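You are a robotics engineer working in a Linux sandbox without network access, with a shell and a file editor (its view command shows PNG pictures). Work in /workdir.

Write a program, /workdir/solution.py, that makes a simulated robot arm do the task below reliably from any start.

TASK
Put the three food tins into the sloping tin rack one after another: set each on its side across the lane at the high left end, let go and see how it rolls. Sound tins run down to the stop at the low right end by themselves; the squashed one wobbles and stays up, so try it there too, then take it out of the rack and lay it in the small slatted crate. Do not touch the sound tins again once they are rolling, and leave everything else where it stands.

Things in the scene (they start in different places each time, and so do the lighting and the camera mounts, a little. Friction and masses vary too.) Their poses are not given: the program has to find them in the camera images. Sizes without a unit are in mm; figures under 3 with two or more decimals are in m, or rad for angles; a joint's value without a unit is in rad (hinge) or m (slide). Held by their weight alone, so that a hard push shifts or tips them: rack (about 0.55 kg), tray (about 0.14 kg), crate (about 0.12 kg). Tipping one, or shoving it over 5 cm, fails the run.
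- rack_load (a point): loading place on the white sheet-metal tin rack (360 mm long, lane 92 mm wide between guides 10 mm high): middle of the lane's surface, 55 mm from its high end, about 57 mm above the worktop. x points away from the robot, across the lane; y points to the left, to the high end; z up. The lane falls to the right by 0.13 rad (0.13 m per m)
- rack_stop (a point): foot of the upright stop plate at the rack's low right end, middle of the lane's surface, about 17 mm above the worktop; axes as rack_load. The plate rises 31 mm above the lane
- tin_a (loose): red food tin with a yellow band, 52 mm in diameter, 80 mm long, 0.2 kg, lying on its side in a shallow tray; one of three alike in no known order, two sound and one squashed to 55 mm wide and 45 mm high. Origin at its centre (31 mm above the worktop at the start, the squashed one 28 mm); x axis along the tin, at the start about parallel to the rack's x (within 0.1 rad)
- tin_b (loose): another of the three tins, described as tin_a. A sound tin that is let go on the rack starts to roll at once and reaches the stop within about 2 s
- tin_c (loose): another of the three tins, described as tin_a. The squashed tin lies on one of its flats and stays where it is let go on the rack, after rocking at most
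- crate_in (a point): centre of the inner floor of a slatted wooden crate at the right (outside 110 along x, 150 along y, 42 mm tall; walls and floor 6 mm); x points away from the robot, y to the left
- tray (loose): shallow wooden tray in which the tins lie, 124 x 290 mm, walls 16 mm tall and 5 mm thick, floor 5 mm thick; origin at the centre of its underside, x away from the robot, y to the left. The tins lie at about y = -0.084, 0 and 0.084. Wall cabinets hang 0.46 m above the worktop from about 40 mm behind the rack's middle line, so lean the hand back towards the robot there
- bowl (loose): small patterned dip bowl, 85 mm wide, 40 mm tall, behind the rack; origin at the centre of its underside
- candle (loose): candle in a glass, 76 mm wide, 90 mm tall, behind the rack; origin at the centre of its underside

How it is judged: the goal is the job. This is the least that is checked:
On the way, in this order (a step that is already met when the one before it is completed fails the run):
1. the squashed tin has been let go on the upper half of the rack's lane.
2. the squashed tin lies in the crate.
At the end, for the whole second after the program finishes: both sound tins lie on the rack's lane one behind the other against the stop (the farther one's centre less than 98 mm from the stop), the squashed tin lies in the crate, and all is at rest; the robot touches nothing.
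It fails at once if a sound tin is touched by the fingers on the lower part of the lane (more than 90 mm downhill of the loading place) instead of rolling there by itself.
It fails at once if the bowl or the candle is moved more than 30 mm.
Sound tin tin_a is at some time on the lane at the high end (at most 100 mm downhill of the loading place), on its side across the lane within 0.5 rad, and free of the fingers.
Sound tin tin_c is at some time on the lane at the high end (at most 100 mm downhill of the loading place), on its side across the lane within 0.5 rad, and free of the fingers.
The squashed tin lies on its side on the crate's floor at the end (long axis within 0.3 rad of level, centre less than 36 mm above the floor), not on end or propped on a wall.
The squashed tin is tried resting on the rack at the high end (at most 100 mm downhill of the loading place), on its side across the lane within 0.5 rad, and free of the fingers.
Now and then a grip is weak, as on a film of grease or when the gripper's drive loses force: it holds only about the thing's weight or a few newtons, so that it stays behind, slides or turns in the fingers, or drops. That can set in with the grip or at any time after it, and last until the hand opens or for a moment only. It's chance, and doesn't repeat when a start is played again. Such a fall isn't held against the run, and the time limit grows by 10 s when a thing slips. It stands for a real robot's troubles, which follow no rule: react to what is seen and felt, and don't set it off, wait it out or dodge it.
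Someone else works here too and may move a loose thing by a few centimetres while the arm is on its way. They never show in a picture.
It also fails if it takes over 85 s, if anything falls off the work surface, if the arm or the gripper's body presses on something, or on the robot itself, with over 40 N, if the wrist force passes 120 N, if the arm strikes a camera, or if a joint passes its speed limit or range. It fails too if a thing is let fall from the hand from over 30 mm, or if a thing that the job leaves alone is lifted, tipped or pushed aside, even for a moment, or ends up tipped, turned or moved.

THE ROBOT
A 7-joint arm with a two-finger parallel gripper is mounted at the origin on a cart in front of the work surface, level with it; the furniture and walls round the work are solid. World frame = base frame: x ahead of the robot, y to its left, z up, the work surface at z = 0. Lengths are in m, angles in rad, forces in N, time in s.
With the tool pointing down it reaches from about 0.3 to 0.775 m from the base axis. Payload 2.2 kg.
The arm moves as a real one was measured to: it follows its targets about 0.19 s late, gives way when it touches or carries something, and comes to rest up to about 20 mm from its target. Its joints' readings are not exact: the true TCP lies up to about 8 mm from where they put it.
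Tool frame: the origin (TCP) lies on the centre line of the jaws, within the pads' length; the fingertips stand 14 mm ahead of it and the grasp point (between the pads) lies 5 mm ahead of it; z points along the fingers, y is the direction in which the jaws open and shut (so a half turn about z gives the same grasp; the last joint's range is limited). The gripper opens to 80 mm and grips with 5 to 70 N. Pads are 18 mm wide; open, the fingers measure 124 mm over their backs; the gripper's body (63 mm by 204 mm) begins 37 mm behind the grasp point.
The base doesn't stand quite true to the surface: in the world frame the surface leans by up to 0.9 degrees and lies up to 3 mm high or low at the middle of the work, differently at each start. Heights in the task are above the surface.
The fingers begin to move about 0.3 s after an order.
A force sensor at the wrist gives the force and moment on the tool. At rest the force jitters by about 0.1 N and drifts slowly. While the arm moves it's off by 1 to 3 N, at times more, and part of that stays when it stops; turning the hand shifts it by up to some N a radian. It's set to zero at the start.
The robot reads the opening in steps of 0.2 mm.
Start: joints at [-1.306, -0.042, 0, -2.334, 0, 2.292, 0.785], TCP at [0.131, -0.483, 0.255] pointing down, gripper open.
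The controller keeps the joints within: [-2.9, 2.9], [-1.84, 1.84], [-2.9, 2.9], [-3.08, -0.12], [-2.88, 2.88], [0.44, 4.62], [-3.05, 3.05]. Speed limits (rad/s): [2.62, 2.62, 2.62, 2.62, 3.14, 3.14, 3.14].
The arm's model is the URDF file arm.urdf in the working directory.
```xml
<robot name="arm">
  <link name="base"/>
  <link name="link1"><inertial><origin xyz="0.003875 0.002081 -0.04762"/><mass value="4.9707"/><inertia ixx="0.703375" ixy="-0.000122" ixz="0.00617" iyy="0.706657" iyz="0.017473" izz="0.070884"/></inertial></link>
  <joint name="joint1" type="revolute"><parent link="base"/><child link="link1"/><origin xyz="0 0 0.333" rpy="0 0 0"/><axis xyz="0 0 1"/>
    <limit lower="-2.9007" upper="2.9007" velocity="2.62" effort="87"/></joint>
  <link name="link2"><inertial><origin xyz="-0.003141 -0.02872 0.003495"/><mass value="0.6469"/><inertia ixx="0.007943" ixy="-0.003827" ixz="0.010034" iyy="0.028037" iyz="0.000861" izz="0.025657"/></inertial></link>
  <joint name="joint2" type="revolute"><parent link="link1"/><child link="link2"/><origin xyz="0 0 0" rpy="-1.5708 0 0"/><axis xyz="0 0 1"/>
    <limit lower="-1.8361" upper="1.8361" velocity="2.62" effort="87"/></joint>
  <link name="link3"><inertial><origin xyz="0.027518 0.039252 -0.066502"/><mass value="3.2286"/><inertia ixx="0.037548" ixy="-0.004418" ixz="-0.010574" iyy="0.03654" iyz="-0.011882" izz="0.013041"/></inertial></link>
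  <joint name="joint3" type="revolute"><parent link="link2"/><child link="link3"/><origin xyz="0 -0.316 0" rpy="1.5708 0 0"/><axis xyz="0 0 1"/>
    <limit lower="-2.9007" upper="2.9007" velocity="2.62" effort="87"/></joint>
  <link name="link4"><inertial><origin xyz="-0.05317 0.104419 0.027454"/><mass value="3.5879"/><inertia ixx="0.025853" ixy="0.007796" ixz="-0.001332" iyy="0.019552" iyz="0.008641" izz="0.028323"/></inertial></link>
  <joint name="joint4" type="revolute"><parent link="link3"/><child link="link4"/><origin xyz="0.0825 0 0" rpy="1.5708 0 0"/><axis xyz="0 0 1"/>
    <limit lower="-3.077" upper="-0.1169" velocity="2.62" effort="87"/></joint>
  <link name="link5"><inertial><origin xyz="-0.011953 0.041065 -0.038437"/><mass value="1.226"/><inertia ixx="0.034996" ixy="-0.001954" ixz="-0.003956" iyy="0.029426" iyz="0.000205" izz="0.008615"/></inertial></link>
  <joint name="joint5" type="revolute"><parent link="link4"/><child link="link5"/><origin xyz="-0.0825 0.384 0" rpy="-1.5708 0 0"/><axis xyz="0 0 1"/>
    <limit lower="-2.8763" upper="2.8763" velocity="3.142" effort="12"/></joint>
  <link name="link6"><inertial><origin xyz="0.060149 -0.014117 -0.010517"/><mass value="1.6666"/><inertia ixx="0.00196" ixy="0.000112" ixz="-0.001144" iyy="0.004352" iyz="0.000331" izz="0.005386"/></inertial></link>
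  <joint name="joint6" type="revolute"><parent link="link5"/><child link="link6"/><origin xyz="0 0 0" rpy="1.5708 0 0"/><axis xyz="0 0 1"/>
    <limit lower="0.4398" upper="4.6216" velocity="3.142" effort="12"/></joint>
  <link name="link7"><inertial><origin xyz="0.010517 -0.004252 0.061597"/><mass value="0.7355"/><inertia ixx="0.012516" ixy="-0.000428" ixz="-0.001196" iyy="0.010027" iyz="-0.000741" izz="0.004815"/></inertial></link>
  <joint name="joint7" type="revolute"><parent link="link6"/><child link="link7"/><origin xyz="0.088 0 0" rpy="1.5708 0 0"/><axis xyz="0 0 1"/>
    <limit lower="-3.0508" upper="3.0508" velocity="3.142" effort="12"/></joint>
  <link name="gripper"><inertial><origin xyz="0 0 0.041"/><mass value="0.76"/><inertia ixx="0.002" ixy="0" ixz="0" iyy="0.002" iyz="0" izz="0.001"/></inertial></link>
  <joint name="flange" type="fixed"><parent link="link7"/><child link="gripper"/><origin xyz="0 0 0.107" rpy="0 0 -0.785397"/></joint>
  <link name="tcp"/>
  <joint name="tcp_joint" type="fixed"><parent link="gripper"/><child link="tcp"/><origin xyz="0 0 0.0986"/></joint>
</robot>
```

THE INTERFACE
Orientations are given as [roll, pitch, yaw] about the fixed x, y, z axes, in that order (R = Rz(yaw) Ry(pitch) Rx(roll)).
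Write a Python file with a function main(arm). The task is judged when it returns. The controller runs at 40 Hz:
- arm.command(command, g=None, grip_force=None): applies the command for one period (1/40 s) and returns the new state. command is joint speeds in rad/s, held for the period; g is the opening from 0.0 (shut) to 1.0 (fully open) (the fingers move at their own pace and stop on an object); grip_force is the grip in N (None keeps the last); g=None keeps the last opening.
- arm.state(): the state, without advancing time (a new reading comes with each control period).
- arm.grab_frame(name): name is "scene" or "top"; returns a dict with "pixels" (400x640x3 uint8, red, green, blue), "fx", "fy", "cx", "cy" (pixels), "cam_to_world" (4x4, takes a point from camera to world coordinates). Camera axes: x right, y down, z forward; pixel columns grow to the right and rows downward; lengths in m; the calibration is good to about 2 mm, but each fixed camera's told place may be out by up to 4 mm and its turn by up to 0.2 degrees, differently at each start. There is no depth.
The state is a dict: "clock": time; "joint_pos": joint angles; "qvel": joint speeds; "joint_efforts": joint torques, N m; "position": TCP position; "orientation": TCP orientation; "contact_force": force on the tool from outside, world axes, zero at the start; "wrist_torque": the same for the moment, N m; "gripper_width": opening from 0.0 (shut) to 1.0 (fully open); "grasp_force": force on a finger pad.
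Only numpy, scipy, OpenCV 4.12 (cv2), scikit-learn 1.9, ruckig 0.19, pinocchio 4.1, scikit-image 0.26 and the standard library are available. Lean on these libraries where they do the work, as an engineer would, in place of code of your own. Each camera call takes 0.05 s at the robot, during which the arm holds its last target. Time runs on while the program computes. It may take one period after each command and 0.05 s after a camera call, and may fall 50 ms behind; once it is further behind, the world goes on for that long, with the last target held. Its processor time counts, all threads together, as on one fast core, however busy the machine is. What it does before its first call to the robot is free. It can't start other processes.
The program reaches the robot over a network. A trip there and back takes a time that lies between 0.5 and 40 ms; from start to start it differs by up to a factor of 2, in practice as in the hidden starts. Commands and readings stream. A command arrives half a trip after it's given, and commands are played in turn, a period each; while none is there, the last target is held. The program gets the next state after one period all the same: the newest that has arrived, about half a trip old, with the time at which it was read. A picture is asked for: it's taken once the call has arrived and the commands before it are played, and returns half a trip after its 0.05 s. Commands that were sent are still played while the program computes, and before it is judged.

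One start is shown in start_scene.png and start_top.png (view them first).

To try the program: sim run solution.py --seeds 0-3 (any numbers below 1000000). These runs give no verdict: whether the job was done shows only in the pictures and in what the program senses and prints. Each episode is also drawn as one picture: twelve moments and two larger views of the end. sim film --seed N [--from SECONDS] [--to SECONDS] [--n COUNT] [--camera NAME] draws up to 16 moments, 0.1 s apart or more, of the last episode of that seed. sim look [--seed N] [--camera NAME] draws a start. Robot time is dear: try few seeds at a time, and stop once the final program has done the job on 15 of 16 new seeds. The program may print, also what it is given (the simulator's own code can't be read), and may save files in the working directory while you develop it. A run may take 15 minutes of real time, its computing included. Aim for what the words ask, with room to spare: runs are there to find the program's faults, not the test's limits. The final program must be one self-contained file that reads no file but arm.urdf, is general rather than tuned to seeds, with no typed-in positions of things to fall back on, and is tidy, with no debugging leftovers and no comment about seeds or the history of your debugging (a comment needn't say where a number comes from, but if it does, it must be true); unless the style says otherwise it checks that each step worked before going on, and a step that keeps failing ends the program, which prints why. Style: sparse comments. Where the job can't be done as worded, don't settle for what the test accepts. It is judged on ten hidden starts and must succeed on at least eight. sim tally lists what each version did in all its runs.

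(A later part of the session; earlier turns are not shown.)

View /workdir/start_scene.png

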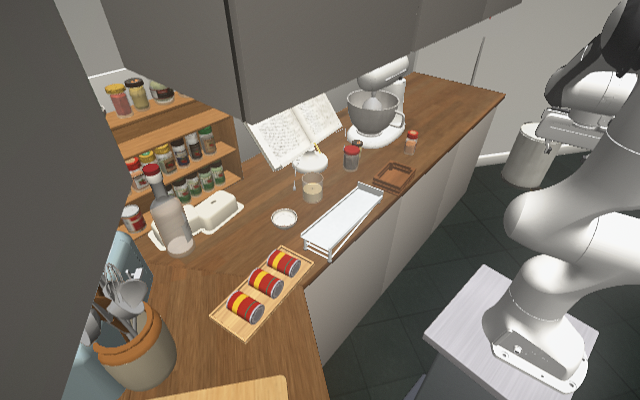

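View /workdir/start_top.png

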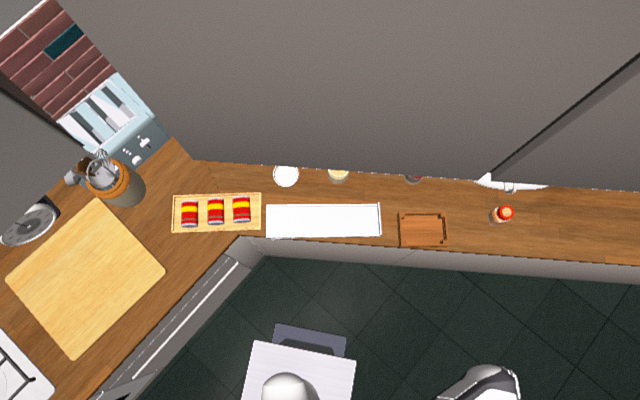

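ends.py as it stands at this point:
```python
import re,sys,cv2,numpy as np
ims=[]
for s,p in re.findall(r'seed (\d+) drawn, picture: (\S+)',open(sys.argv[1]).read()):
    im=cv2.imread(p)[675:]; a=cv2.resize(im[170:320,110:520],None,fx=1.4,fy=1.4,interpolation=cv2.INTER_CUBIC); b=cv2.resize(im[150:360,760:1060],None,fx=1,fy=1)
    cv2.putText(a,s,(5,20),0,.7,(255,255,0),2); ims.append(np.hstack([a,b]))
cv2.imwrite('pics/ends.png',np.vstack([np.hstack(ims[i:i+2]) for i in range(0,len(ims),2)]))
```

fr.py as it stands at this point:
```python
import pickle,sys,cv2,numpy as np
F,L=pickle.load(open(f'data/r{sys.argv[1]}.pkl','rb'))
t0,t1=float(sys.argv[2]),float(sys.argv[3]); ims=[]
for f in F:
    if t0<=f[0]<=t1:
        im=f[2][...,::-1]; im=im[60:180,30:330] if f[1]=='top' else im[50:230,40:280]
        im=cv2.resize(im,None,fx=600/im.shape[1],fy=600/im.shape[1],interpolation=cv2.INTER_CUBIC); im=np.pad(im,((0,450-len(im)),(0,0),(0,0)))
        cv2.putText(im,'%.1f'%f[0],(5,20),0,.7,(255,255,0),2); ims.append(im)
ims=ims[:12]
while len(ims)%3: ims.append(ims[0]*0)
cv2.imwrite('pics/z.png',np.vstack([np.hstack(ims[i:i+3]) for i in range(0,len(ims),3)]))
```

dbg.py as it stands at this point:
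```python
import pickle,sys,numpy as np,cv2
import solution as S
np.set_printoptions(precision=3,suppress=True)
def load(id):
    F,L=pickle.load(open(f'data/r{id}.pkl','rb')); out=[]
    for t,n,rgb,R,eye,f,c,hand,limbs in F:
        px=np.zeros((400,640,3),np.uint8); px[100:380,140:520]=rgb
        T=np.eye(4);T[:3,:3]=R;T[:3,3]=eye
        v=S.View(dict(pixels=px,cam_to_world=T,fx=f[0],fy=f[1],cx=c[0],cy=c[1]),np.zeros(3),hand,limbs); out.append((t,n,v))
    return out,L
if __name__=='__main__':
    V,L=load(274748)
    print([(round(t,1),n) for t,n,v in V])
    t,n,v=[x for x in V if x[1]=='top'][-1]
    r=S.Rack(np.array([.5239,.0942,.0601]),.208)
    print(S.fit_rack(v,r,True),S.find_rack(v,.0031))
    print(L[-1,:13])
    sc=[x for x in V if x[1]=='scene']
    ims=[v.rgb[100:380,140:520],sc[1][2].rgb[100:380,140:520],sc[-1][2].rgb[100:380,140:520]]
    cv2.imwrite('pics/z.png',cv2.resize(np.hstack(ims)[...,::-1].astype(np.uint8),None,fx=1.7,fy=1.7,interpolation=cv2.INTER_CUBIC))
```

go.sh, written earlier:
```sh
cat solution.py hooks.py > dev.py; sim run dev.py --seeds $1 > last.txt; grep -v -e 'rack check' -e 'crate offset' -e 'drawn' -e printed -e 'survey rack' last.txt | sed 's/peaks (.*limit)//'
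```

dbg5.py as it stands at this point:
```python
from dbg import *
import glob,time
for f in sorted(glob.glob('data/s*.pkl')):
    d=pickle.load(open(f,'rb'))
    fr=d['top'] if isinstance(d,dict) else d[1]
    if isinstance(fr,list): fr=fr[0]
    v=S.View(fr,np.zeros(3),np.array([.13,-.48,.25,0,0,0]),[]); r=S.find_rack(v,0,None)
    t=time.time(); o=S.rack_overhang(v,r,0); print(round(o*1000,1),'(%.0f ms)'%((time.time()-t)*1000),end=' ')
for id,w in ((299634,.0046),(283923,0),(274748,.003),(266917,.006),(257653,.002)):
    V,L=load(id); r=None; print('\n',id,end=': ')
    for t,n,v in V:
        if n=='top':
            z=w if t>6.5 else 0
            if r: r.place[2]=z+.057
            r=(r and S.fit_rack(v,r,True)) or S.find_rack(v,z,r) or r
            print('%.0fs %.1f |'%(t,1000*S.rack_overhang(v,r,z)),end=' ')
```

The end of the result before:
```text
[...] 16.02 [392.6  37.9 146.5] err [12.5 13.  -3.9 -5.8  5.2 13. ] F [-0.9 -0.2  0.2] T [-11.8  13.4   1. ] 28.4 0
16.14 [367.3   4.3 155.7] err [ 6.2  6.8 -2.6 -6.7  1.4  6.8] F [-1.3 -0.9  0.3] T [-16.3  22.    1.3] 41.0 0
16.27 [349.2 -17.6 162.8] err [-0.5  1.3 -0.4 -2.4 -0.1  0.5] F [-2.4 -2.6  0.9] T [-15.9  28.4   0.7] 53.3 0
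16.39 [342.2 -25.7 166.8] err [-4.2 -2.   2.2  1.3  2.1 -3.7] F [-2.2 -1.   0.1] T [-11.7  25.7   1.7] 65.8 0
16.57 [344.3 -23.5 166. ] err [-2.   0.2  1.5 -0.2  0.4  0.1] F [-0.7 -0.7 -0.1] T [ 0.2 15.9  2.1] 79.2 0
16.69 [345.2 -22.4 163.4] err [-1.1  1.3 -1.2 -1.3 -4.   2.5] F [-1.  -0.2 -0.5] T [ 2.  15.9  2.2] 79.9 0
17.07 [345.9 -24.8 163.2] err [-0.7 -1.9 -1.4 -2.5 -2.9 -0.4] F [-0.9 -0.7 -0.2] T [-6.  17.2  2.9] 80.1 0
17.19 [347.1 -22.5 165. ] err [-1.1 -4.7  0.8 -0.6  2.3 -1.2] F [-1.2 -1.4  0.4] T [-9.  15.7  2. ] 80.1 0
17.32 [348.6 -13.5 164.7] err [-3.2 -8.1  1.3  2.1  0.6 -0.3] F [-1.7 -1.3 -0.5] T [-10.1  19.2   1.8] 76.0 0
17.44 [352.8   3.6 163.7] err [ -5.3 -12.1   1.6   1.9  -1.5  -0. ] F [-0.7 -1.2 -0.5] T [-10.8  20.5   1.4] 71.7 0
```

```bash
cd /workdir && sim run solution.py --seeds 400-407 | tee f4.txt | grep -v -e drawn -e printed | sed 's/peaks (.*limit)//'; python3 ends.py f4.txt
```

View /workdir/pics/ends.png

```text
seed 400: ran (60.19 s, 0.55 s of it while the program computed)
  : {'wrist_N': 6.27, 'joint_speed': 0.57}
    this tin stays at the high end: it is the squashed one
    done: two tins at the stop, the squashed one in the crate
seed 401: ran (63.23 s, 0.57 s of it while the program computed)
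  : {'wrist_N': 5.44, 'joint_speed': 0.51}; upsets: ['rack was moved 19 mm at 2.5 s']
    the rack is no longer where it was seen
    this tin stays at the high end: it is the squashed one
    done: two tins at the stop, the squashed one in the crate
seed 402: ran (66.08 s, 1.82 s of it while the program computed)
  : {'wrist_N': 10.77, 'joint_speed': 0.52}; upsets: ['rack was moved 20 mm at 1.9 s']
    the rack is no longer where it was seen
    trying again: the hand met something on its way
    stopped: laying a tin in the rack failed 5 times
seed 403: ran (63.2 s, 0.57 s of it while the program computed)
  : {'wrist_N': 5.6, 'joint_speed': 0.61}; upsets: ['rack was moved 28 mm at 2.4 s']
    the rack is no longer where it was seen
    this tin stays at the high end: it is the squashed one
    done: two tins at the stop, the squashed one in the crate
seed 404: ran (62.98 s, 0.54 s of it while the program computed)
  : {'wrist_N': 5.33, 'joint_speed': 0.5}; upsets: ['rack was moved 27 mm at 2.5 s']
    the rack is no longer where it was seen
    this tin stays at the high end: it is the squashed one
    done: two tins at the stop, the squashed one in the crate
seed 405: ran (58.75 s, 0.52 s of it while the program computed)
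  : {'wrist_N': 6.3, 'joint_speed': 0.5}
    this tin stays at the high end: it is the squashed one
    done: two tins at the stop, the squashed one in the crate
seed 406: ran (66.88 s, 0.64 s of it while the program computed)
  : {'wrist_N': 6.01, 'joint_speed': 0.5}
    this tin stays at the high end: it is the squashed one
    trying again: the tin slipped out of the fingers
    done: two tins at the stop, the squashed one in the crate
seed 407: ran (67.13 s, 0.66 s of it while the program computed)
  : {'wrist_N': 6.08, 'joint_speed': 0.5}
    this tin stays at the high end: it is the squashed one
    trying again: the tin slipped out of the fingers
    done: two tins at the stop, the squashed one in the crate
8 run
```

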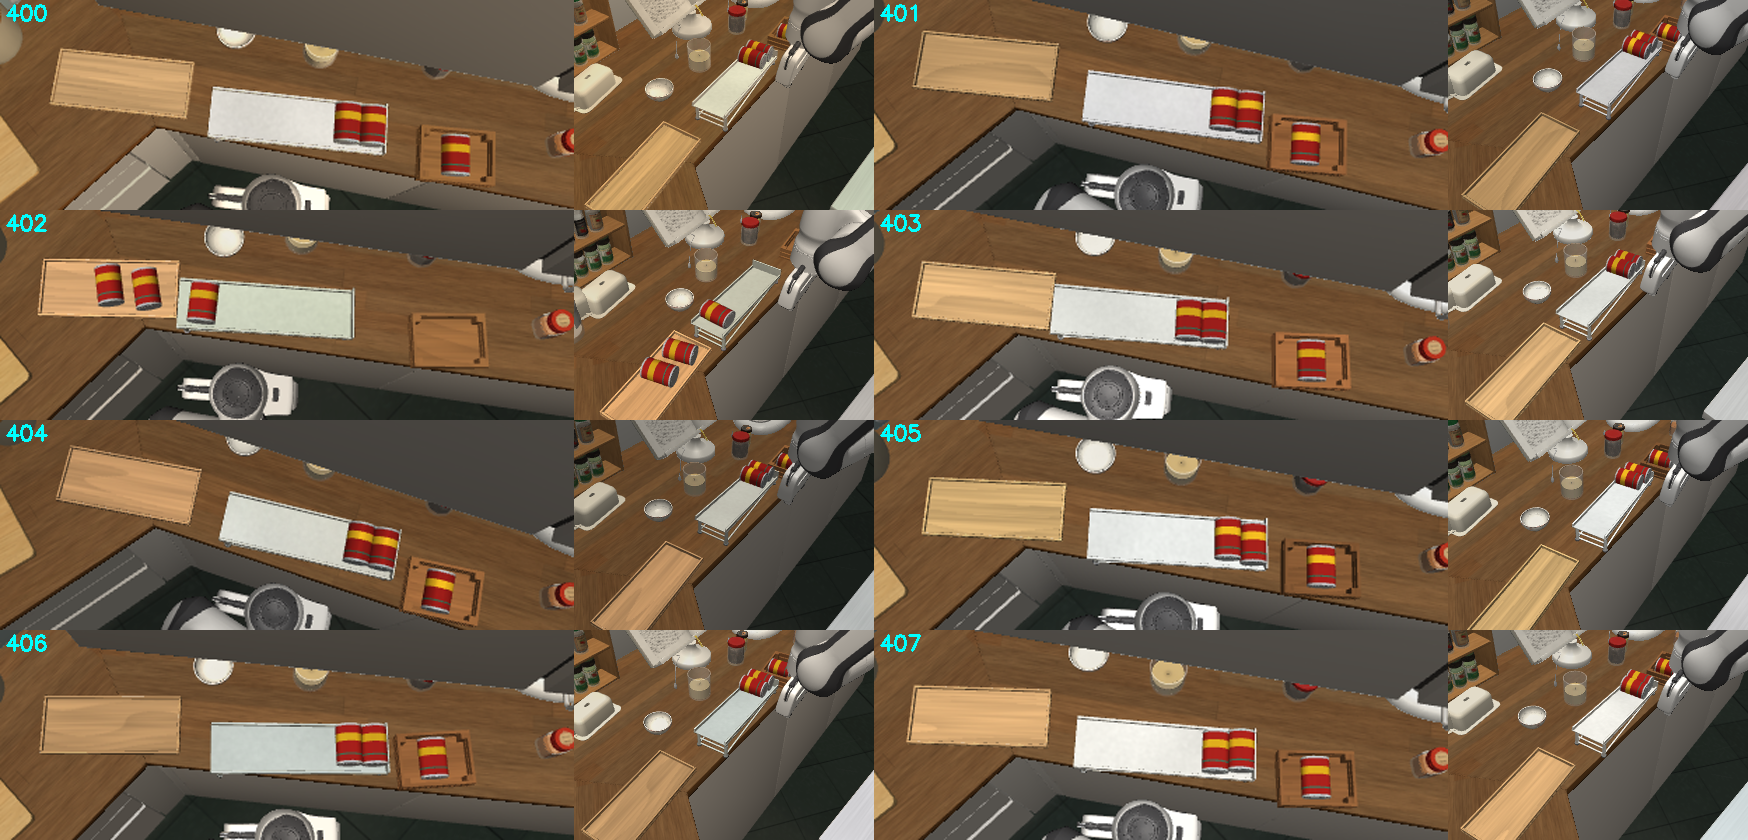

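```bash
cd /workdir && sh go.sh 402 >/dev/null; cat last.txt; id=$(grep -o 'id [0-9]*' last.txt | cut -c4-); python3 fr.py $id 0 26
```

View /workdir/pics/z.png

```text
seed 402: ran (67.13 s, 1.88 s of it while the program computed)
  peaks (forces smoothed over 0.04 s; joint_speed as a share of its limit): {'wrist_N': 5.86, 'joint_speed': 0.52}; upsets: ['rack was moved 20 mm at 2.0 s']
  printed:
    id 278365
            overhang -0.8 [518.  149.5  57. ] 0.216
            rack check [1.9 4.3 0. ]
            rack check [7.7 6.7 0. ]
    the rack is no longer where it was seen
            overhang -7.4 [522.9 171.   57. ] 0.216
            rack check [-0.2  0.6  0. ]
      9.0 worktop 6.0 [0.5 2.3 6. ] [-0.5 -2.3  6. ]
            overhang -7.4 [523.2 171.1  63. ] 0.216
            crate [ 583.5 -330.3   12. ] 0.266
     10.7 survey rack [523.2 171.1  63. ] 0.216 crate [ 583.5 -330.3   12. ]
            0 [524.8 298.5  47.9] y0.49 p0.000 r0.00 sq-0.79 mf0.092  [ 29. 121. -31.]
            1 [494.6 457.2  39.3] y0.42 p0.000 r0.00 sq0.81 mf0.097  [ 33.6 280.1 -60.5]
            2 [512.6 374.   45.8] y0.46 p0.000 r0.00 sq-0.55 mf0.095  [ 33.2 196.5 -43. ]
            scene fit [-0.4 -0.7  0. ] dp 0.000 mf 0.025
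     16.4 picked 1 w 52.8 F 44 [ 0.1  0.  -3.6] y-0.00 p0.099 r0.04 sq0.00 mf0.097
            scene fit [ 2.8 -0.2 -0.1] dp -0.062 mf 0.055
            rack check [-0.3  0.5  0. ]
     20.9 set_down [ 0.9 -0.1  5.6] lane [-2.1  0.8 35.4]
            scene fit [-0.6 -0.5 -0.1] dp -0.031 mf 0.057
            scene fit [-1.5  0.4 -0.1] dp 0.000 mf 0.060
            rack check [-0.2  0.6  0. ]
            between True
            overhang -8.0 [523.6 171.2  63. ] 0.214
            crate [ 583.7 -330.    12. ] 0.264
     23.4 survey rack [523.6 171.2  63. ] 0.214 crate [ 583.7 -330.    12. ]
            1 [521.7 171.6  95.6] y0.26 p0.000 r0.13 sq0.49 mf0.081 lane [-1.7  5.  32.2]
            scene fit [-1.3 -1.9  0. ] dp 0.000 mf 0.025
     28.3 picked 1 w 52.1 F 43 [-0.4 -0.  -3.7] y0.00 p0.099 r-0.00 sq0.00 mf0.081
            scene fit [ 5.1  0.5 -0.2] dp -0.127 mf 0.086
            scene fit [ 1.1  0.8 -0.7] dp 0.098 mf 0.631
            scene fit [16.8  0.7 -0.1] dp -0.122 mf 0.086
            scene fit [16.1  1.7 -0.3] dp -0.295 mf 0.091
            scene fit [ 5.8 -0.4 -0.1] dp 0.045 mf 0.085
            scene fit [ 5.1  0.5 -0.2] dp -0.127 mf 0.086
            scene fit [ 4.3  1.3 -0.3] dp -0.300 mf 0.090
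            scene fit [-6.  -0.7 -0.2] dp 0.041 mf 0.085
            scene fit [-6.7  0.2 -0.3] dp -0.131 mf 0.085
            scene fit [-7.4  1.  -0.4] dp -0.305 mf 0.089
            rack check [-0.6  0.5  0. ]
     31.6 set_down [ 0.7 -0.1  9.2] lane [-3.8  1.1 39.7]
            scene fit [-0.4  0.2 -0.3] dp -0.053 mf 0.059
            rack check [-0.5  0.5  0. ]
            between True
            overhang -7.4 [523.  171.1  63. ] 0.217
            crate [ 583.8 -330.2   12. ] 0.267
     34.1 survey rack [523.  171.1  63. ] 0.217 crate [ 583.8 -330.2   12. ]
            1 [519.  169.5  94.6] y0.18 p0.000 r0.13 sq0.94 mf0.072 lane [-4.3  3.4 31.4]
            scene fit [-0.4 -2.   0. ] dp 0.000 mf 0.026
     38.9 picked 1 w 52.6 F 44 [-0.4 -0.  -3.6] y0.00 p0.100 r-0.00 sq0.00 mf0.072
            scene fit [ 4.2  0.4 -0.2] dp -0.100 mf 0.064
            rack check [-0.2  0.6  0. ]
     42.1 set_down [ 0.8 -0.3  7.9] lane [-3.   0.7 38.2]
            scene fit [-0.2 -0.1 -0.2] dp -0.051 mf 0.059
            rack check [-0.2  0.6  0. ]
            between True
            overhang -7.4 [523.1 171.1  63. ] 0.217
            crate [ 583.6 -330.3   12. ] 0.267
     44.6 survey rack [523.1 171.1  63. ] 0.217 crate [ 583.6 -330.3   12. ]
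            1 [519.1 170.5  95.1] y0.20 p0.000 r0.13 sq0.66 mf0.074 lane [-4.   4.5 31.8]
            scene fit [-0.6 -2.   0. ] dp 0.000 mf 0.024
     49.3 picked 1 w 52.3 F 43 [-0.5 -0.  -3.6] y0.00 p0.100 r-0.00 sq0.00 mf0.074
            scene fit [ 5.   0.5 -0.2] dp -0.110 mf 0.072
            rack check [-0.2  0.5  0. ]
     52.5 set_down [ 0.7 -0.4  8.4] lane [-3.7  0.7 38.8]
            scene fit [-0.2 -0.1 -0.2] dp -0.056 mf 0.061
            rack check [-0.2  0.6  0. ]
            between True
            overhang -7.2 [523.  171.1  63. ] 0.217
            crate [ 583.8 -330.2   12. ] 0.267
     55.0 survey rack [523.  171.1  63. ] 0.217 crate [ 583.8 -330.2   12. ]
            1 [519.  169.5  94.6] y0.19 p0.000 r0.13 sq0.92 mf0.073 lane [-4.2  3.4 31.5]
            scene fit [-0.4 -1.9  0. ] dp 0.000 mf 0.025
     59.8 picked 1 w 52.6 F 44 [-0.4 -0.  -3.6] y0.00 p0.100 r-0.00 sq0.00 mf0.073
            scene fit [ 4.4  0.2 -0.2] dp -0.101 mf 0.064
            rack check [-0.2  0.5  0. ]
     63.0 set_down [ 0.8 -0.4  8. ] lane [-3.2  0.7 38.2]
            scene fit [-0.3 -0.1 -0.2] dp -0.053 mf 0.054
            rack check [-0.1  0.5  0. ]
            between True
            overhang -7.3 [523.  171.1  63. ] 0.217
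            crate [ 583.7 -330.3   12. ] 0.267
     65.4 survey rack [523.  171.1  63. ] 0.217 crate [ 583.7 -330.3   12. ]
            1 [519.  170.3  95. ] y0.20 p0.000 r0.13 sq0.65 mf0.074 lane [-4.1  4.3 31.8]
    stopped: laying a tin in the rack failed 5 times
    clock 65.825
seed 402 drawn, picture: /workdir/pics/film_77_402.png
1 run
```

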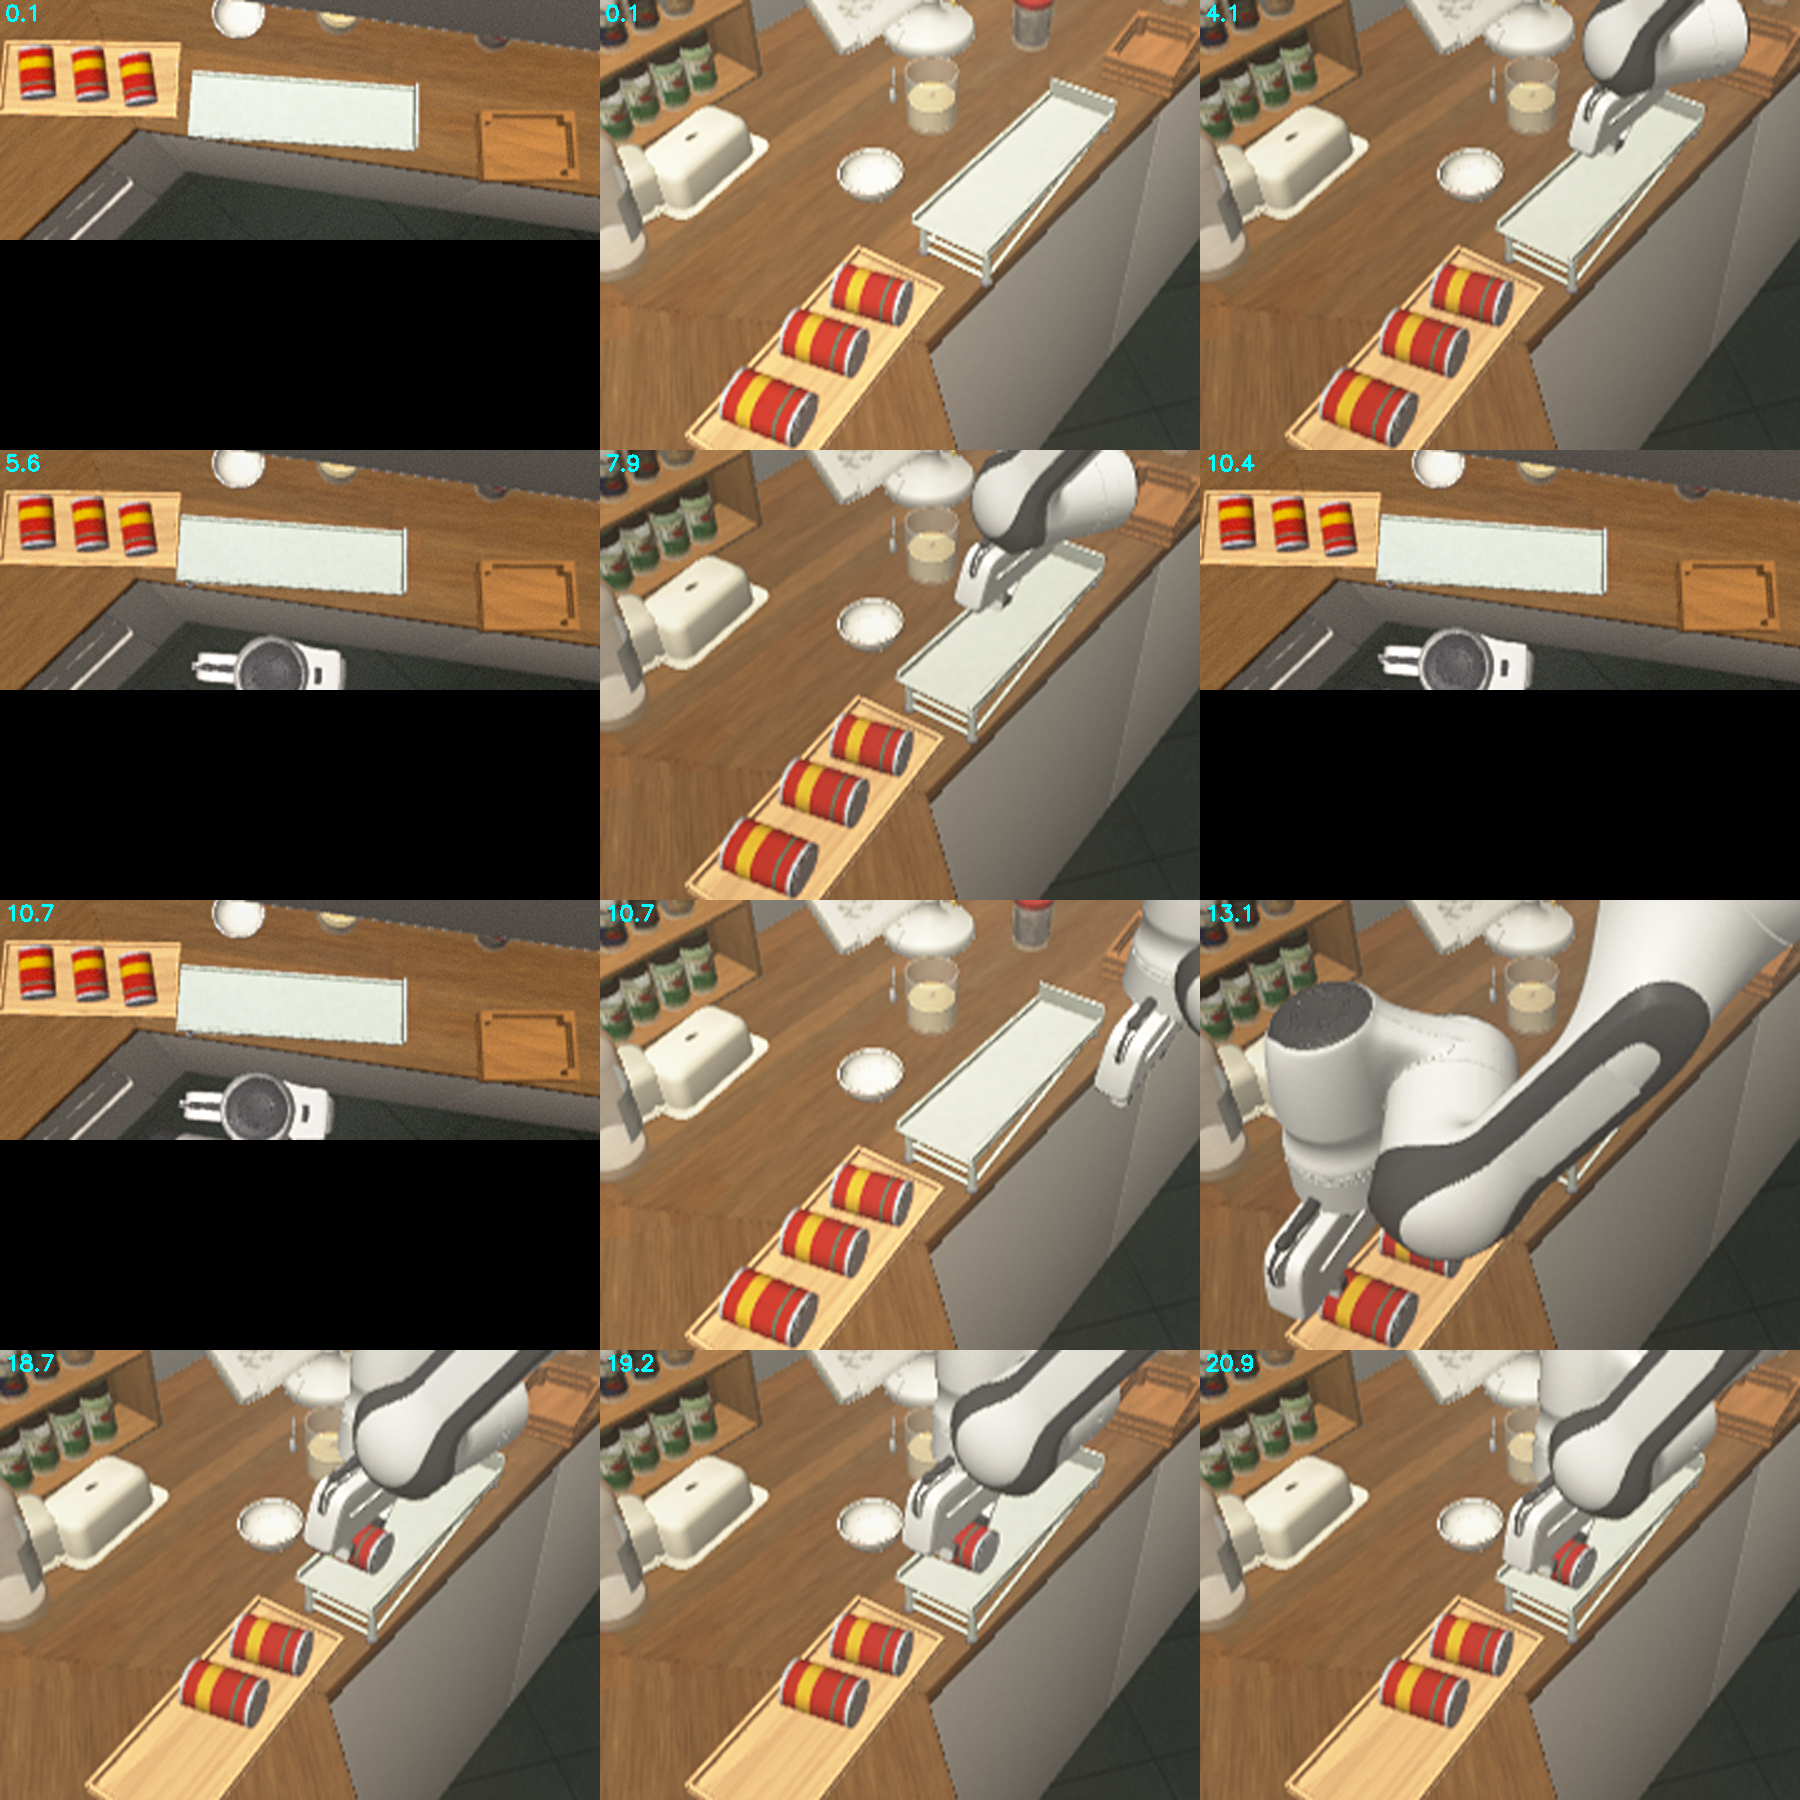

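```bash
cd /workdir && cat > dbg6.py <<'E'
from dbg import *
import glob
from dataclasses import replace
H=np.array([.13,-.48,.25,0,0,0])
def starts():
    for f in sorted(glob.glob('data/s*.pkl')):
        d=pickle.load(open(f,'rb'))
        g=lambda k,j:(lambda fr: fr[0] if isinstance(fr,list) else fr)(d[k] if isinstance(d,dict) else d[j])
        yield f[6:12],S.View(g('top',1),np.zeros(3),H,[]),S.View(g('scene',0),np.zeros(3),H,[])
    for id in (299634,274748,266917,257653,278365):
        V,L=load(id); yield id,V[0][2],V[1][2]
if __name__=='__main__':
  for name,top,sc in starts():
    r=S.find_rack(top,0,None); s=S.fit_rack(sc,r,False); d=(s.place-r.place)@S.rot(r.yaw)
    out=[]
    for px,yaw in S.spot_tins(top,r,.06):
        t=S.Tin(top.on_plane(px[None],.051)[0]-.022*S.UP,yaw,squash=.4)
        t=S.fit_tin([top],t,[.01,.01,0,.2,0,.3]); t=replace(t,squash=float(t.squashed)); t.centre[2]=.005+t.radii[1]
        t=S.fit_tin([top],t,[.01,.01,0,.2,0,0])
        u=S.fit_tin([sc],t,[.02,.02,0,.0,0,0]); out.append(((u.centre-t.centre)@S.rot(r.yaw)*1000)[:2].round(1).tolist()+[round(t.misfit,2),round(u.misfit,2),int(t.squash)])
    print(name,(d*1000).round(1)[:2],[[float(x) for x in o] for o in out])
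  ims=[]
  for v in (top,sc):
    img=v.rgb[...,2]-(0 if v is top else v.rgb[...,0]); c=np.rint(v.project(r.world([0,-.06,0]))).astype(int)
    for im in (v.rgb[...,::-1],np.dstack([img*(1 if v is top else 2)+(0 if v is top else 220)]*3)):
        z=cv2.resize(np.clip(im,0,255).astype(np.uint8)[c[1]-45:c[1]+45,c[0]-55:c[0]+55],None,fx=8,fy=8,interpolation=cv2.INTER_NEAREST)
        h=S.RACK_HALF; rr=r if v is top else s
        for a,b in [((h,.04,.01),(h,-.2,.01)),((-h,.01,-.005),(-h,-.2 if v is top else -.07,-.005)),((-.03,.055,-.003),(.03,.055,-.003))]:
            for p in v.project(rr.world(np.linspace(a,b,15))): cv2.circle(z,tuple(np.rint((p-c+[55,45]+.5)*8).astype(int).tolist()),2,(0,0,255),-1)
        ims.append(z)
  cv2.imwrite('pics/z.png',np.vstack([np.hstack(ims[:2]),np.hstack(ims[2:])]))
E
python3 dbg6.py
```

View /workdir/pics/z.png

```text
273885 [0.4 3.5] [[-0.8, 7.2, 0.04, 0.04, 0.0], [1.0, 3.7, 0.04, 0.02, 0.0], [1.2, 3.3, 0.04, 0.02, 0.0]]
278680 [ 1.5 -2.8] [[2.7, -3.2, 0.05, 0.02, 1.0], [2.4, -3.2, 0.05, 0.02, 0.0], [2.3, -3.2, 0.06, 0.02, 0.0]]
283923 [1.5 4.3] [[1.2, 7.4, 0.03, 0.05, 0.0], [2.5, 4.2, 0.04, 0.02, 0.0], [2.8, 3.8, 0.03, 0.02, 0.0]]
284993 [-7.2  5.7] [[-4.6, 0.8, 0.03, 0.02, 1.0], [-5.4, 3.2, 0.04, 0.02, 0.0], [-5.2, 2.5, 0.03, 0.02, 0.0]]
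285647 [ 1.2 -4.5] [[2.7, -3.7, 0.04, 0.02, 1.0], [2.8, -2.7, 0.04, 0.02, 0.0], [2.7, -3.7, 0.04, 0.02, 0.0]]
287587 [-6.5  3.1] [[-6.0, 2.6, 0.03, 0.02, 1.0], [-6.4, 2.6, 0.04, 0.02, 0.0], [-6.5, 2.7, 0.04, 0.02, 0.0]]
295949 [-0.7 -2.5] [[4.2, -4.0, 0.03, 0.02, 0.0], [3.4, -4.0, 0.03, 0.03, 1.0], [2.5, -3.0, 0.03, 0.02, 0.0]]
301626 [ 6.7 -4. ] [[8.6, -3.1, 0.03, 0.02, 0.0], [9.1, -2.8, 0.03, 0.02, 1.0], [8.7, -3.2, 0.03, 0.02, 0.0]]
306030 [-0.2 -3.2] [[1.8, -3.7, 0.03, 0.02, 1.0], [2.5, -4.0, 0.03, 0.02, 0.0], [2.2, -3.9, 0.03, 0.02, 0.0]]
317296 [ 1.4 -8.5] [[1.5, -7.1, 0.03, 0.02, 0.0], [1.1, -5.9, 0.03, 0.02, 0.0], [0.8, -6.1, 0.03, 0.02, 1.0]]
299634 [-2.  -6.1] [[-0.3, -6.0, 0.03, 0.02, 0.0], [0.6, -7.2, 0.03, 0.02, 1.0], [-0.0, -6.5, 0.03, 0.02, 0.0]]
274748 [ 3.1 -2.4] [[3.5, -2.1, 0.05, 0.02, 1.0], [3.4, -2.6, 0.05, 0.02, 0.0], [3.5, -2.3, 0.05, 0.02, 0.0]]
266917 [  5. -13.] [[5.8, -10.2, 0.03, 0.02, 1.0], [5.7, -10.9, 0.03, 0.02, 0.0], [5.6, -10.2, 0.03, 0.02, 0.0]]
257653 [2.4 0. ] [[2.6, 0.3, 0.03, 0.02, 0.0], [2.7, 0.1, 0.03, 0.02, 0.0], [2.9, -0.7, 0.03, 0.02, 1.0]]
278365 [1.9 4.3] [[0.3, -5.3, 0.03, 0.02, 1.0], [0.7, -5.9, 0.04, 0.02, 0.0], [1.3, -6.9, 0.03, 0.02, 0.0]]
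```

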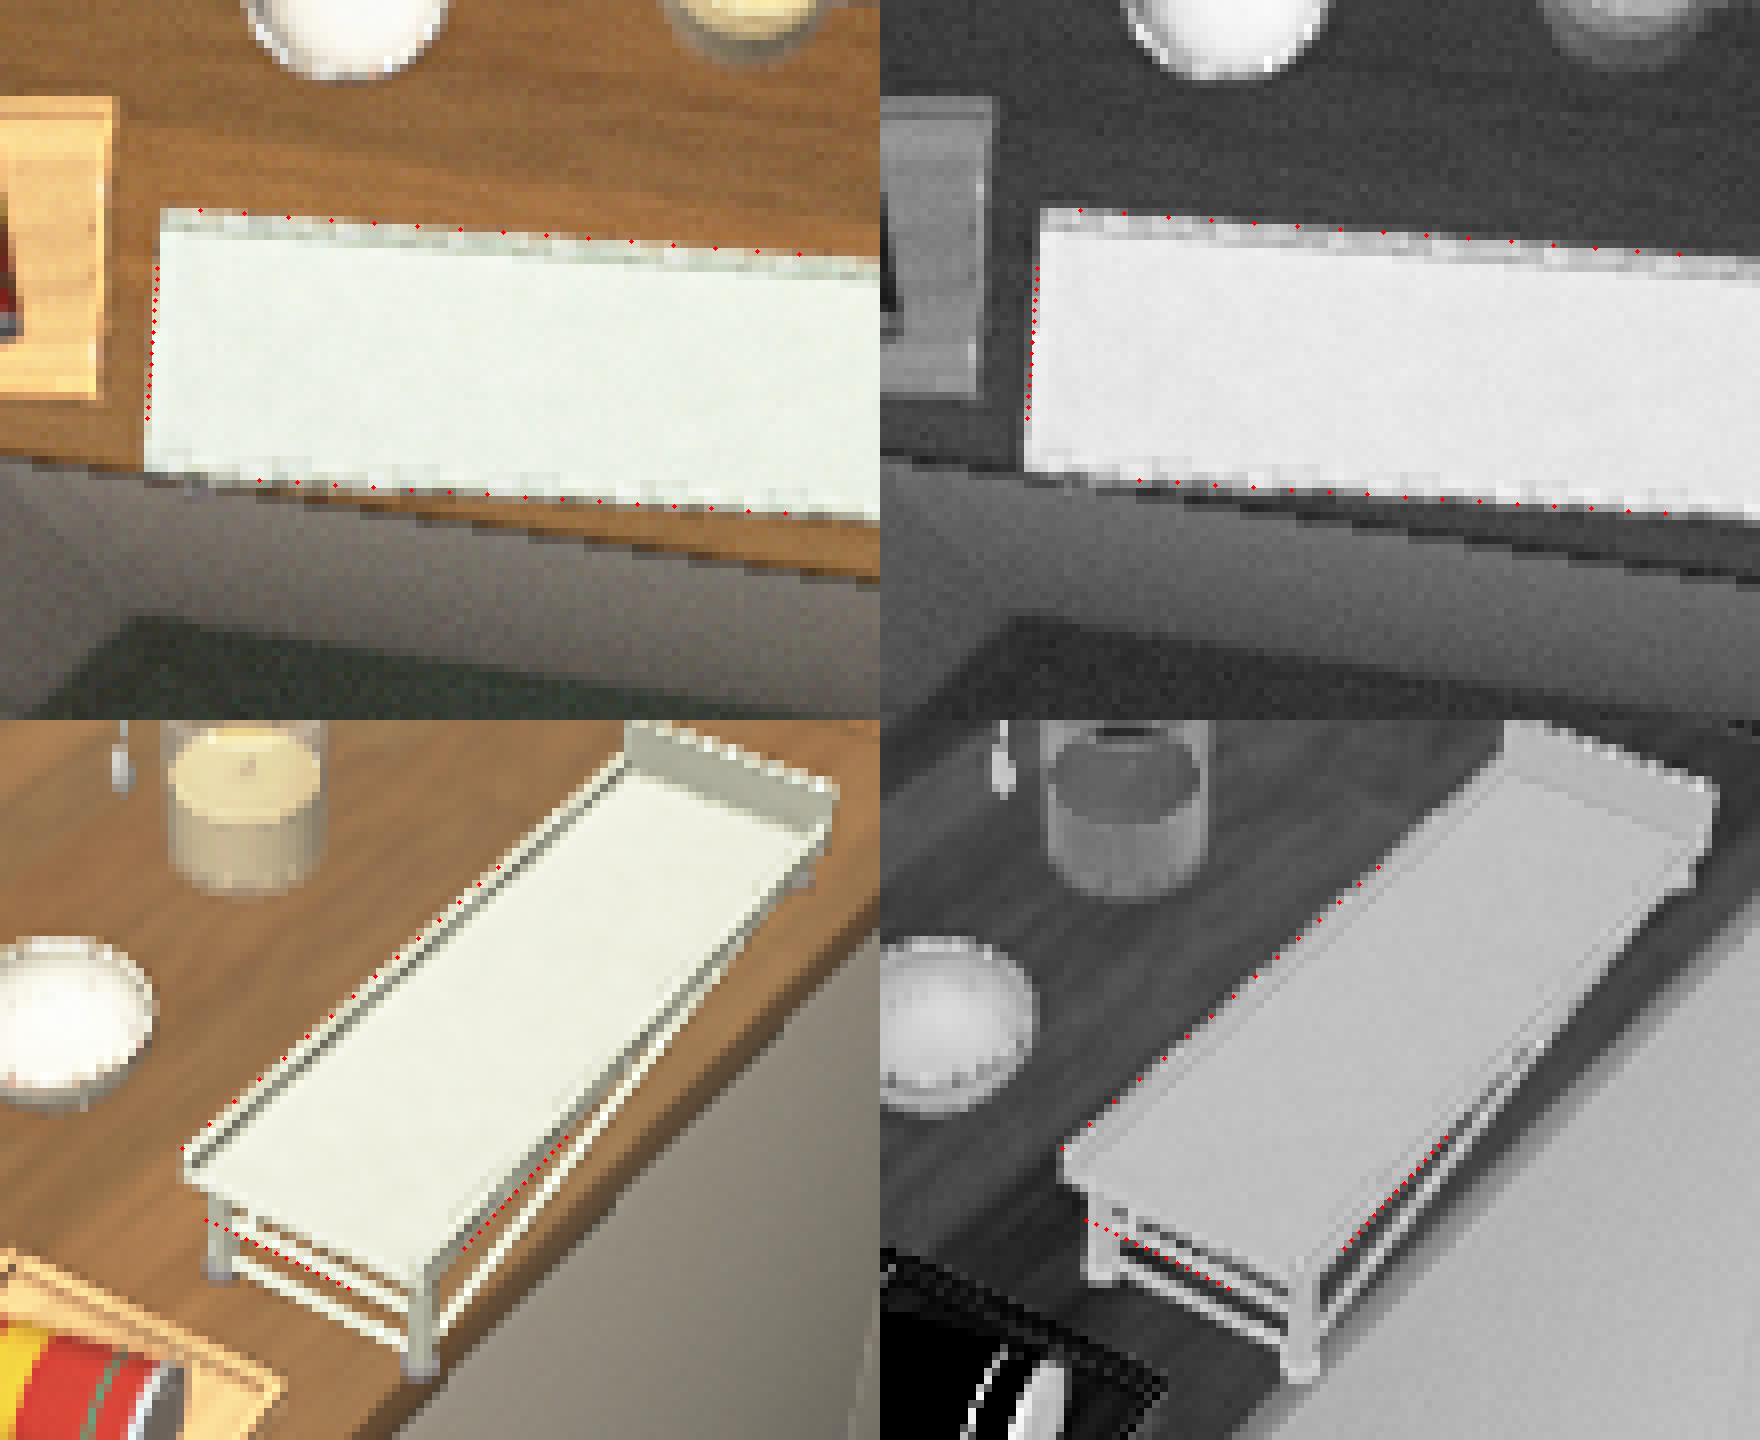

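```bash
cd /workdir && cat probe.py; cat > probe2.py <<'E'
import pickle
def main(arm):
    d={k:arm.grab_frame(k) for k in ("top","scene")}
    pickle.dump(d,open("data/s%d.pkl"%int(abs(d["top"]["cam_to_world"][0][3])*1e6),"wb"))
E
sim run probe2.py --seeds 500-529 | grep -c ran; python3 dbg6.py
```

```text
import pickle, numpy as np, os, time
def main(arm):
    d={n:[arm.grab_frame(n)] for n in ("scene","top")}
    k=int(abs(d['top'][0]['cam_to_world'][0][3])*1e6)
    pickle.dump(d,open(f'data/s{k}.pkl','wb')); print(k)
30
262627 [-9.4  2.2] [[-8.9, 2.1, 0.03, 0.02, 0.0], [-8.3, 2.4, 0.03, 0.02, 1.0], [-8.9, 2.4, 0.03, 0.02, 0.0]]
266274 [ 3.6 -4.8] [[5.0, -5.2, 0.04, 0.02, 1.0], [4.6, -3.5, 0.04, 0.02, 0.0], [4.6, -3.5, 0.04, 0.02, 0.0]]
272013 [ 0.5 -2.6] [[-1.6, 3.9, 0.03, 0.04, 0.0], [0.3, -0.9, 0.04, 0.02, 0.0], [-0.5, 1.2, 0.04, 0.02, 0.0]]
272469 [-4.4  0. ] [[-0.9, -2.2, 0.04, 0.02, 1.0], [-1.5, -1.6, 0.04, 0.02, 0.0], [-0.5, -1.8, 0.04, 0.02, 0.0]]
273885 [0.4 3.5] [[-0.8, 7.2, 0.04, 0.04, 0.0], [1.0, 3.7, 0.04, 0.02, 0.0], [1.2, 3.3, 0.04, 0.02, 0.0]]
277481 [1.2 7.7] [[0.8, 9.5, 0.03, 0.02, 1.0], [0.3, 10.2, 0.03, 0.02, 0.0], [-0.2, 10.9, 0.03, 0.02, 0.0]]
278680 [ 1.5 -2.8] [[2.7, -3.2, 0.05, 0.02, 1.0], [2.4, -3.2, 0.05, 0.02, 0.0], [2.3, -3.2, 0.06, 0.02, 0.0]]
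279661 [-6.9 -1.2] [[-5.8, -3.0, 0.03, 0.02, 0.0], [-5.3, -4.1, 0.04, 0.02, 0.0], [-5.2, -3.9, 0.03, 0.02, 1.0]]
283149 [ 0.  -2.7] [[-1.5, 0.8, 0.03, 0.04, 0.0], [-0.3, -4.1, 0.03, 0.02, 0.0], [-0.3, -4.4, 0.04, 0.02, 0.0]]
283793 [-3.6 -3.1] [[-2.8, -2.5, 0.03, 0.02, 0.0], [-1.9, -3.7, 0.03, 0.02, 1.0], [-2.5, -2.9, 0.03, 0.02, 0.0]]
283923 [1.5 4.3] [[1.2, 7.4, 0.03, 0.05, 0.0], [2.5, 4.2, 0.04, 0.02, 0.0], [2.8, 3.8, 0.03, 0.02, 0.0]]
284993 [-7.2  5.7] [[-4.6, 0.8, 0.03, 0.02, 1.0], [-5.4, 3.2, 0.04, 0.02, 0.0], [-5.2, 2.5, 0.03, 0.02, 0.0]]
285647 [ 1.2 -4.5] [[2.7, -3.7, 0.04, 0.02, 1.0], [2.8, -2.7, 0.04, 0.02, 0.0], [2.7, -3.7, 0.04, 0.02, 0.0]]
285723 [-4.3 -1.9] [[-3.7, -0.9, 0.04, 0.05, 0.0], [-2.8, -2.0, 0.04, 0.02, 0.0], [-2.2, -3.3, 0.04, 0.02, 0.0]]
286289 [-2.8  9.1] [[-2.1, 8.6, 0.02, 0.02, 1.0], [-2.5, 9.4, 0.03, 0.02, 0.0], [-2.6, 9.6, 0.03, 0.03, 0.0]]
287587 [-6.5  3.1] [[-6.0, 2.6, 0.03, 0.02, 1.0], [-6.4, 2.6, 0.04, 0.02, 0.0], [-6.5, 2.7, 0.04, 0.02, 0.0]]
287797 [-1.5 -3.9] [[-0.3, -4.4, 0.03, 0.02, 0.0], [-0.4, -3.9, 0.04, 0.02, 0.0], [-0.1, -4.8, 0.04, 0.02, 1.0]]
287936 [-6.5 -6.8] [[-4.1, -5.6, 0.04, 0.02, 1.0], [-3.7, -5.4, 0.05, 0.02, 0.0], [-4.5, -5.4, 0.04, 0.02, 0.0]]
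290674 [-1.9 -0.6] [[-0.9, -1.7, 0.03, 0.02, 1.0], [-1.1, -1.7, 0.03, 0.02, 0.0], [-1.1, -1.8, 0.03, 0.02, 0.0]]
291634 [-3.7  7.6] [[-4.7, 6.5, 0.02, 0.02, 1.0], [-4.1, 6.8, 0.02, 0.02, 0.0], [-5.3, 6.9, 0.02, 0.02, 0.0]]
291816 [4.4 0.4] [[6.3, 1.4, 0.02, 0.02, 0.0], [6.9, 1.2, 0.02, 0.02, 1.0], [6.6, 1.3, 0.02, 0.02, 0.0]]
291836 [ 2.4 -3.1] [[2.1, -0.3, 0.04, 0.02, 1.0], [1.7, 0.9, 0.04, 0.02, 0.0], [1.3, 1.6, 0.04, 0.02, 0.0]]
294498 [-2.5 -8.6] [[-0.3, -8.2, 0.04, 0.02, 1.0], [-0.1, -8.1, 0.04, 0.02, 0.0], [-0.7, -7.2, 0.04, 0.02, 0.0]]
295949 [-0.7 -2.5] [[4.2, -4.0, 0.03, 0.02, 0.0], [3.4, -4.0, 0.03, 0.03, 1.0], [2.5, -3.0, 0.03, 0.02, 0.0]]
296067 [ 1.4 -1.7] [[3.0, -1.9, 0.03, 0.02, 1.0], [2.9, -1.4, 0.03, 0.02, 0.0], [2.9, -1.5, 0.03, 0.02, 0.0]]
301464 [-3.8 -6.4] [[-3.5, -5.3, 0.04, 0.02, 1.0], [-3.9, -4.2, 0.04, 0.02, 0.0], [-3.5, -5.5, 0.04, 0.02, 0.0]]
301626 [ 6.7 -4. ] [[8.6, -3.1, 0.03, 0.02, 0.0], [9.1, -2.8, 0.03, 0.02, 1.0], [8.7, -3.2, 0.03, 0.02, 0.0]]
302020 [-5.6  2.1] [[-4.6, 1.9, 0.03, 0.02, 1.0], [-4.8, 2.4, 0.02, 0.02, 0.0], [-4.9, 2.6, 0.03, 0.02, 0.0]]
302926 [ 0.7 -6.2] [[1.7, -4.3, 0.03, 0.02, 1.0], [1.7, -3.6, 0.03, 0.02, 0.0], [1.7, -4.7, 0.02, 0.02, 0.0]]
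304829 [ 1.8 -2.9] [[3.7, -3.2, 0.04, 0.02, 1.0], [3.5, -2.8, 0.05, 0.02, 0.0], [3.8, -2.8, 0.05, 0.02, 0.0]]
305578 [2.8 1. ] [[1.5, 6.1, 0.04, 0.04, 0.0], [2.5, 2.8, 0.05, 0.02, 0.0], [3.1, 1.9, 0.05, 0.02, 0.0]]
306030 [-0.2 -3.2] [[1.8, -3.7, 0.03, 0.02, 1.0], [2.5, -4.0, 0.03, 0.02, 0.0], [2.2, -3.9, 0.03, 0.02, 0.0]]
306081 [-3.5 -2.4] [[-3.5, -1.4, 0.02, 0.02, 1.0], [-4.3, 1.2, 0.02, 0.02, 0.0], [-3.9, 0.2, 0.02, 0.02, 0.0]]
308309 [-1.5 -0.1] [[0.1, 0.4, 0.04, 0.02, 0.0], [0.7, -0.3, 0.03, 0.02, 1.0], [0.5, 0.1, 0.04, 0.02, 0.0]]
308319 [ 3.8 -2.7] [[4.2, -0.2, 0.03, 0.04, 0.0], [6.0, -4.3, 0.04, 0.02, 0.0], [5.4, -2.9, 0.04, 0.02, 0.0]]
308575 [-6.5 -4.4] [[-3.9, -4.1, 0.03, 0.02, 0.0], [-3.2, -4.4, 0.03, 0.02, 1.0], [-4.4, -3.9, 0.02, 0.02, 0.0]]
313195 [-4.6  1.6] [[-3.5, 4.7, 0.03, 0.04, 0.0], [-1.3, 1.1, 0.05, 0.02, 0.0], [-2.5, 1.7, 0.05, 0.02, 0.0]]
314385 [-4.   8.4] [[-3.3, 10.3, 0.04, 0.04, 0.0], [-2.0, 6.1, 0.05, 0.02, 0.0], [-1.6, 5.8, 0.05, 0.02, 0.0]]
317296 [ 1.4 -8.5] [[1.5, -7.1, 0.03, 0.02, 0.0], [1.1, -5.9, 0.03, 0.02, 0.0], [0.8, -6.1, 0.03, 0.02, 1.0]]
321527 [ 0.4 -1.6] [[1.6, 0.6, 0.03, 0.04, 0.0], [3.8, -3.1, 0.03, 0.02, 0.0], [2.7, -2.2, 0.03, 0.02, 0.0]]
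299634 [-2.  -6.1] [[-0.3, -6.0, 0.03, 0.02, 0.0], [0.6, -7.2, 0.03, 0.02, 1.0], [-0.0, -6.5, 0.03, 0.02, 0.0]]
274748 [ 3.1 -2.4] [[3.5, -2.1, 0.05, 0.02, 1.0], [3.4, -2.6, 0.05, 0.02, 0.0], [3.5, -2.3, 0.05, 0.02, 0.0]]
266917 [  5. -13.] [[5.8, -10.2, 0.03, 0.02, 1.0], [5.7, -10.9, 0.03, 0.02, 0.0], [5.6, -10.2, 0.03, 0.02, 0.0]]
257653 [2.4 0. ] [[2.6, 0.3, 0.03, 0.02, 0.0], [2.7, 0.1, 0.03, 0.02, 0.0], [2.9, -0.7, 0.03, 0.02, 1.0]]
278365 [1.9 4.3] [[0.3, -5.3, 0.03, 0.02, 1.0], [0.7, -5.9, 0.04, 0.02, 0.0], [1.3, -6.9, 0.03, 0.02, 0.0]]
```

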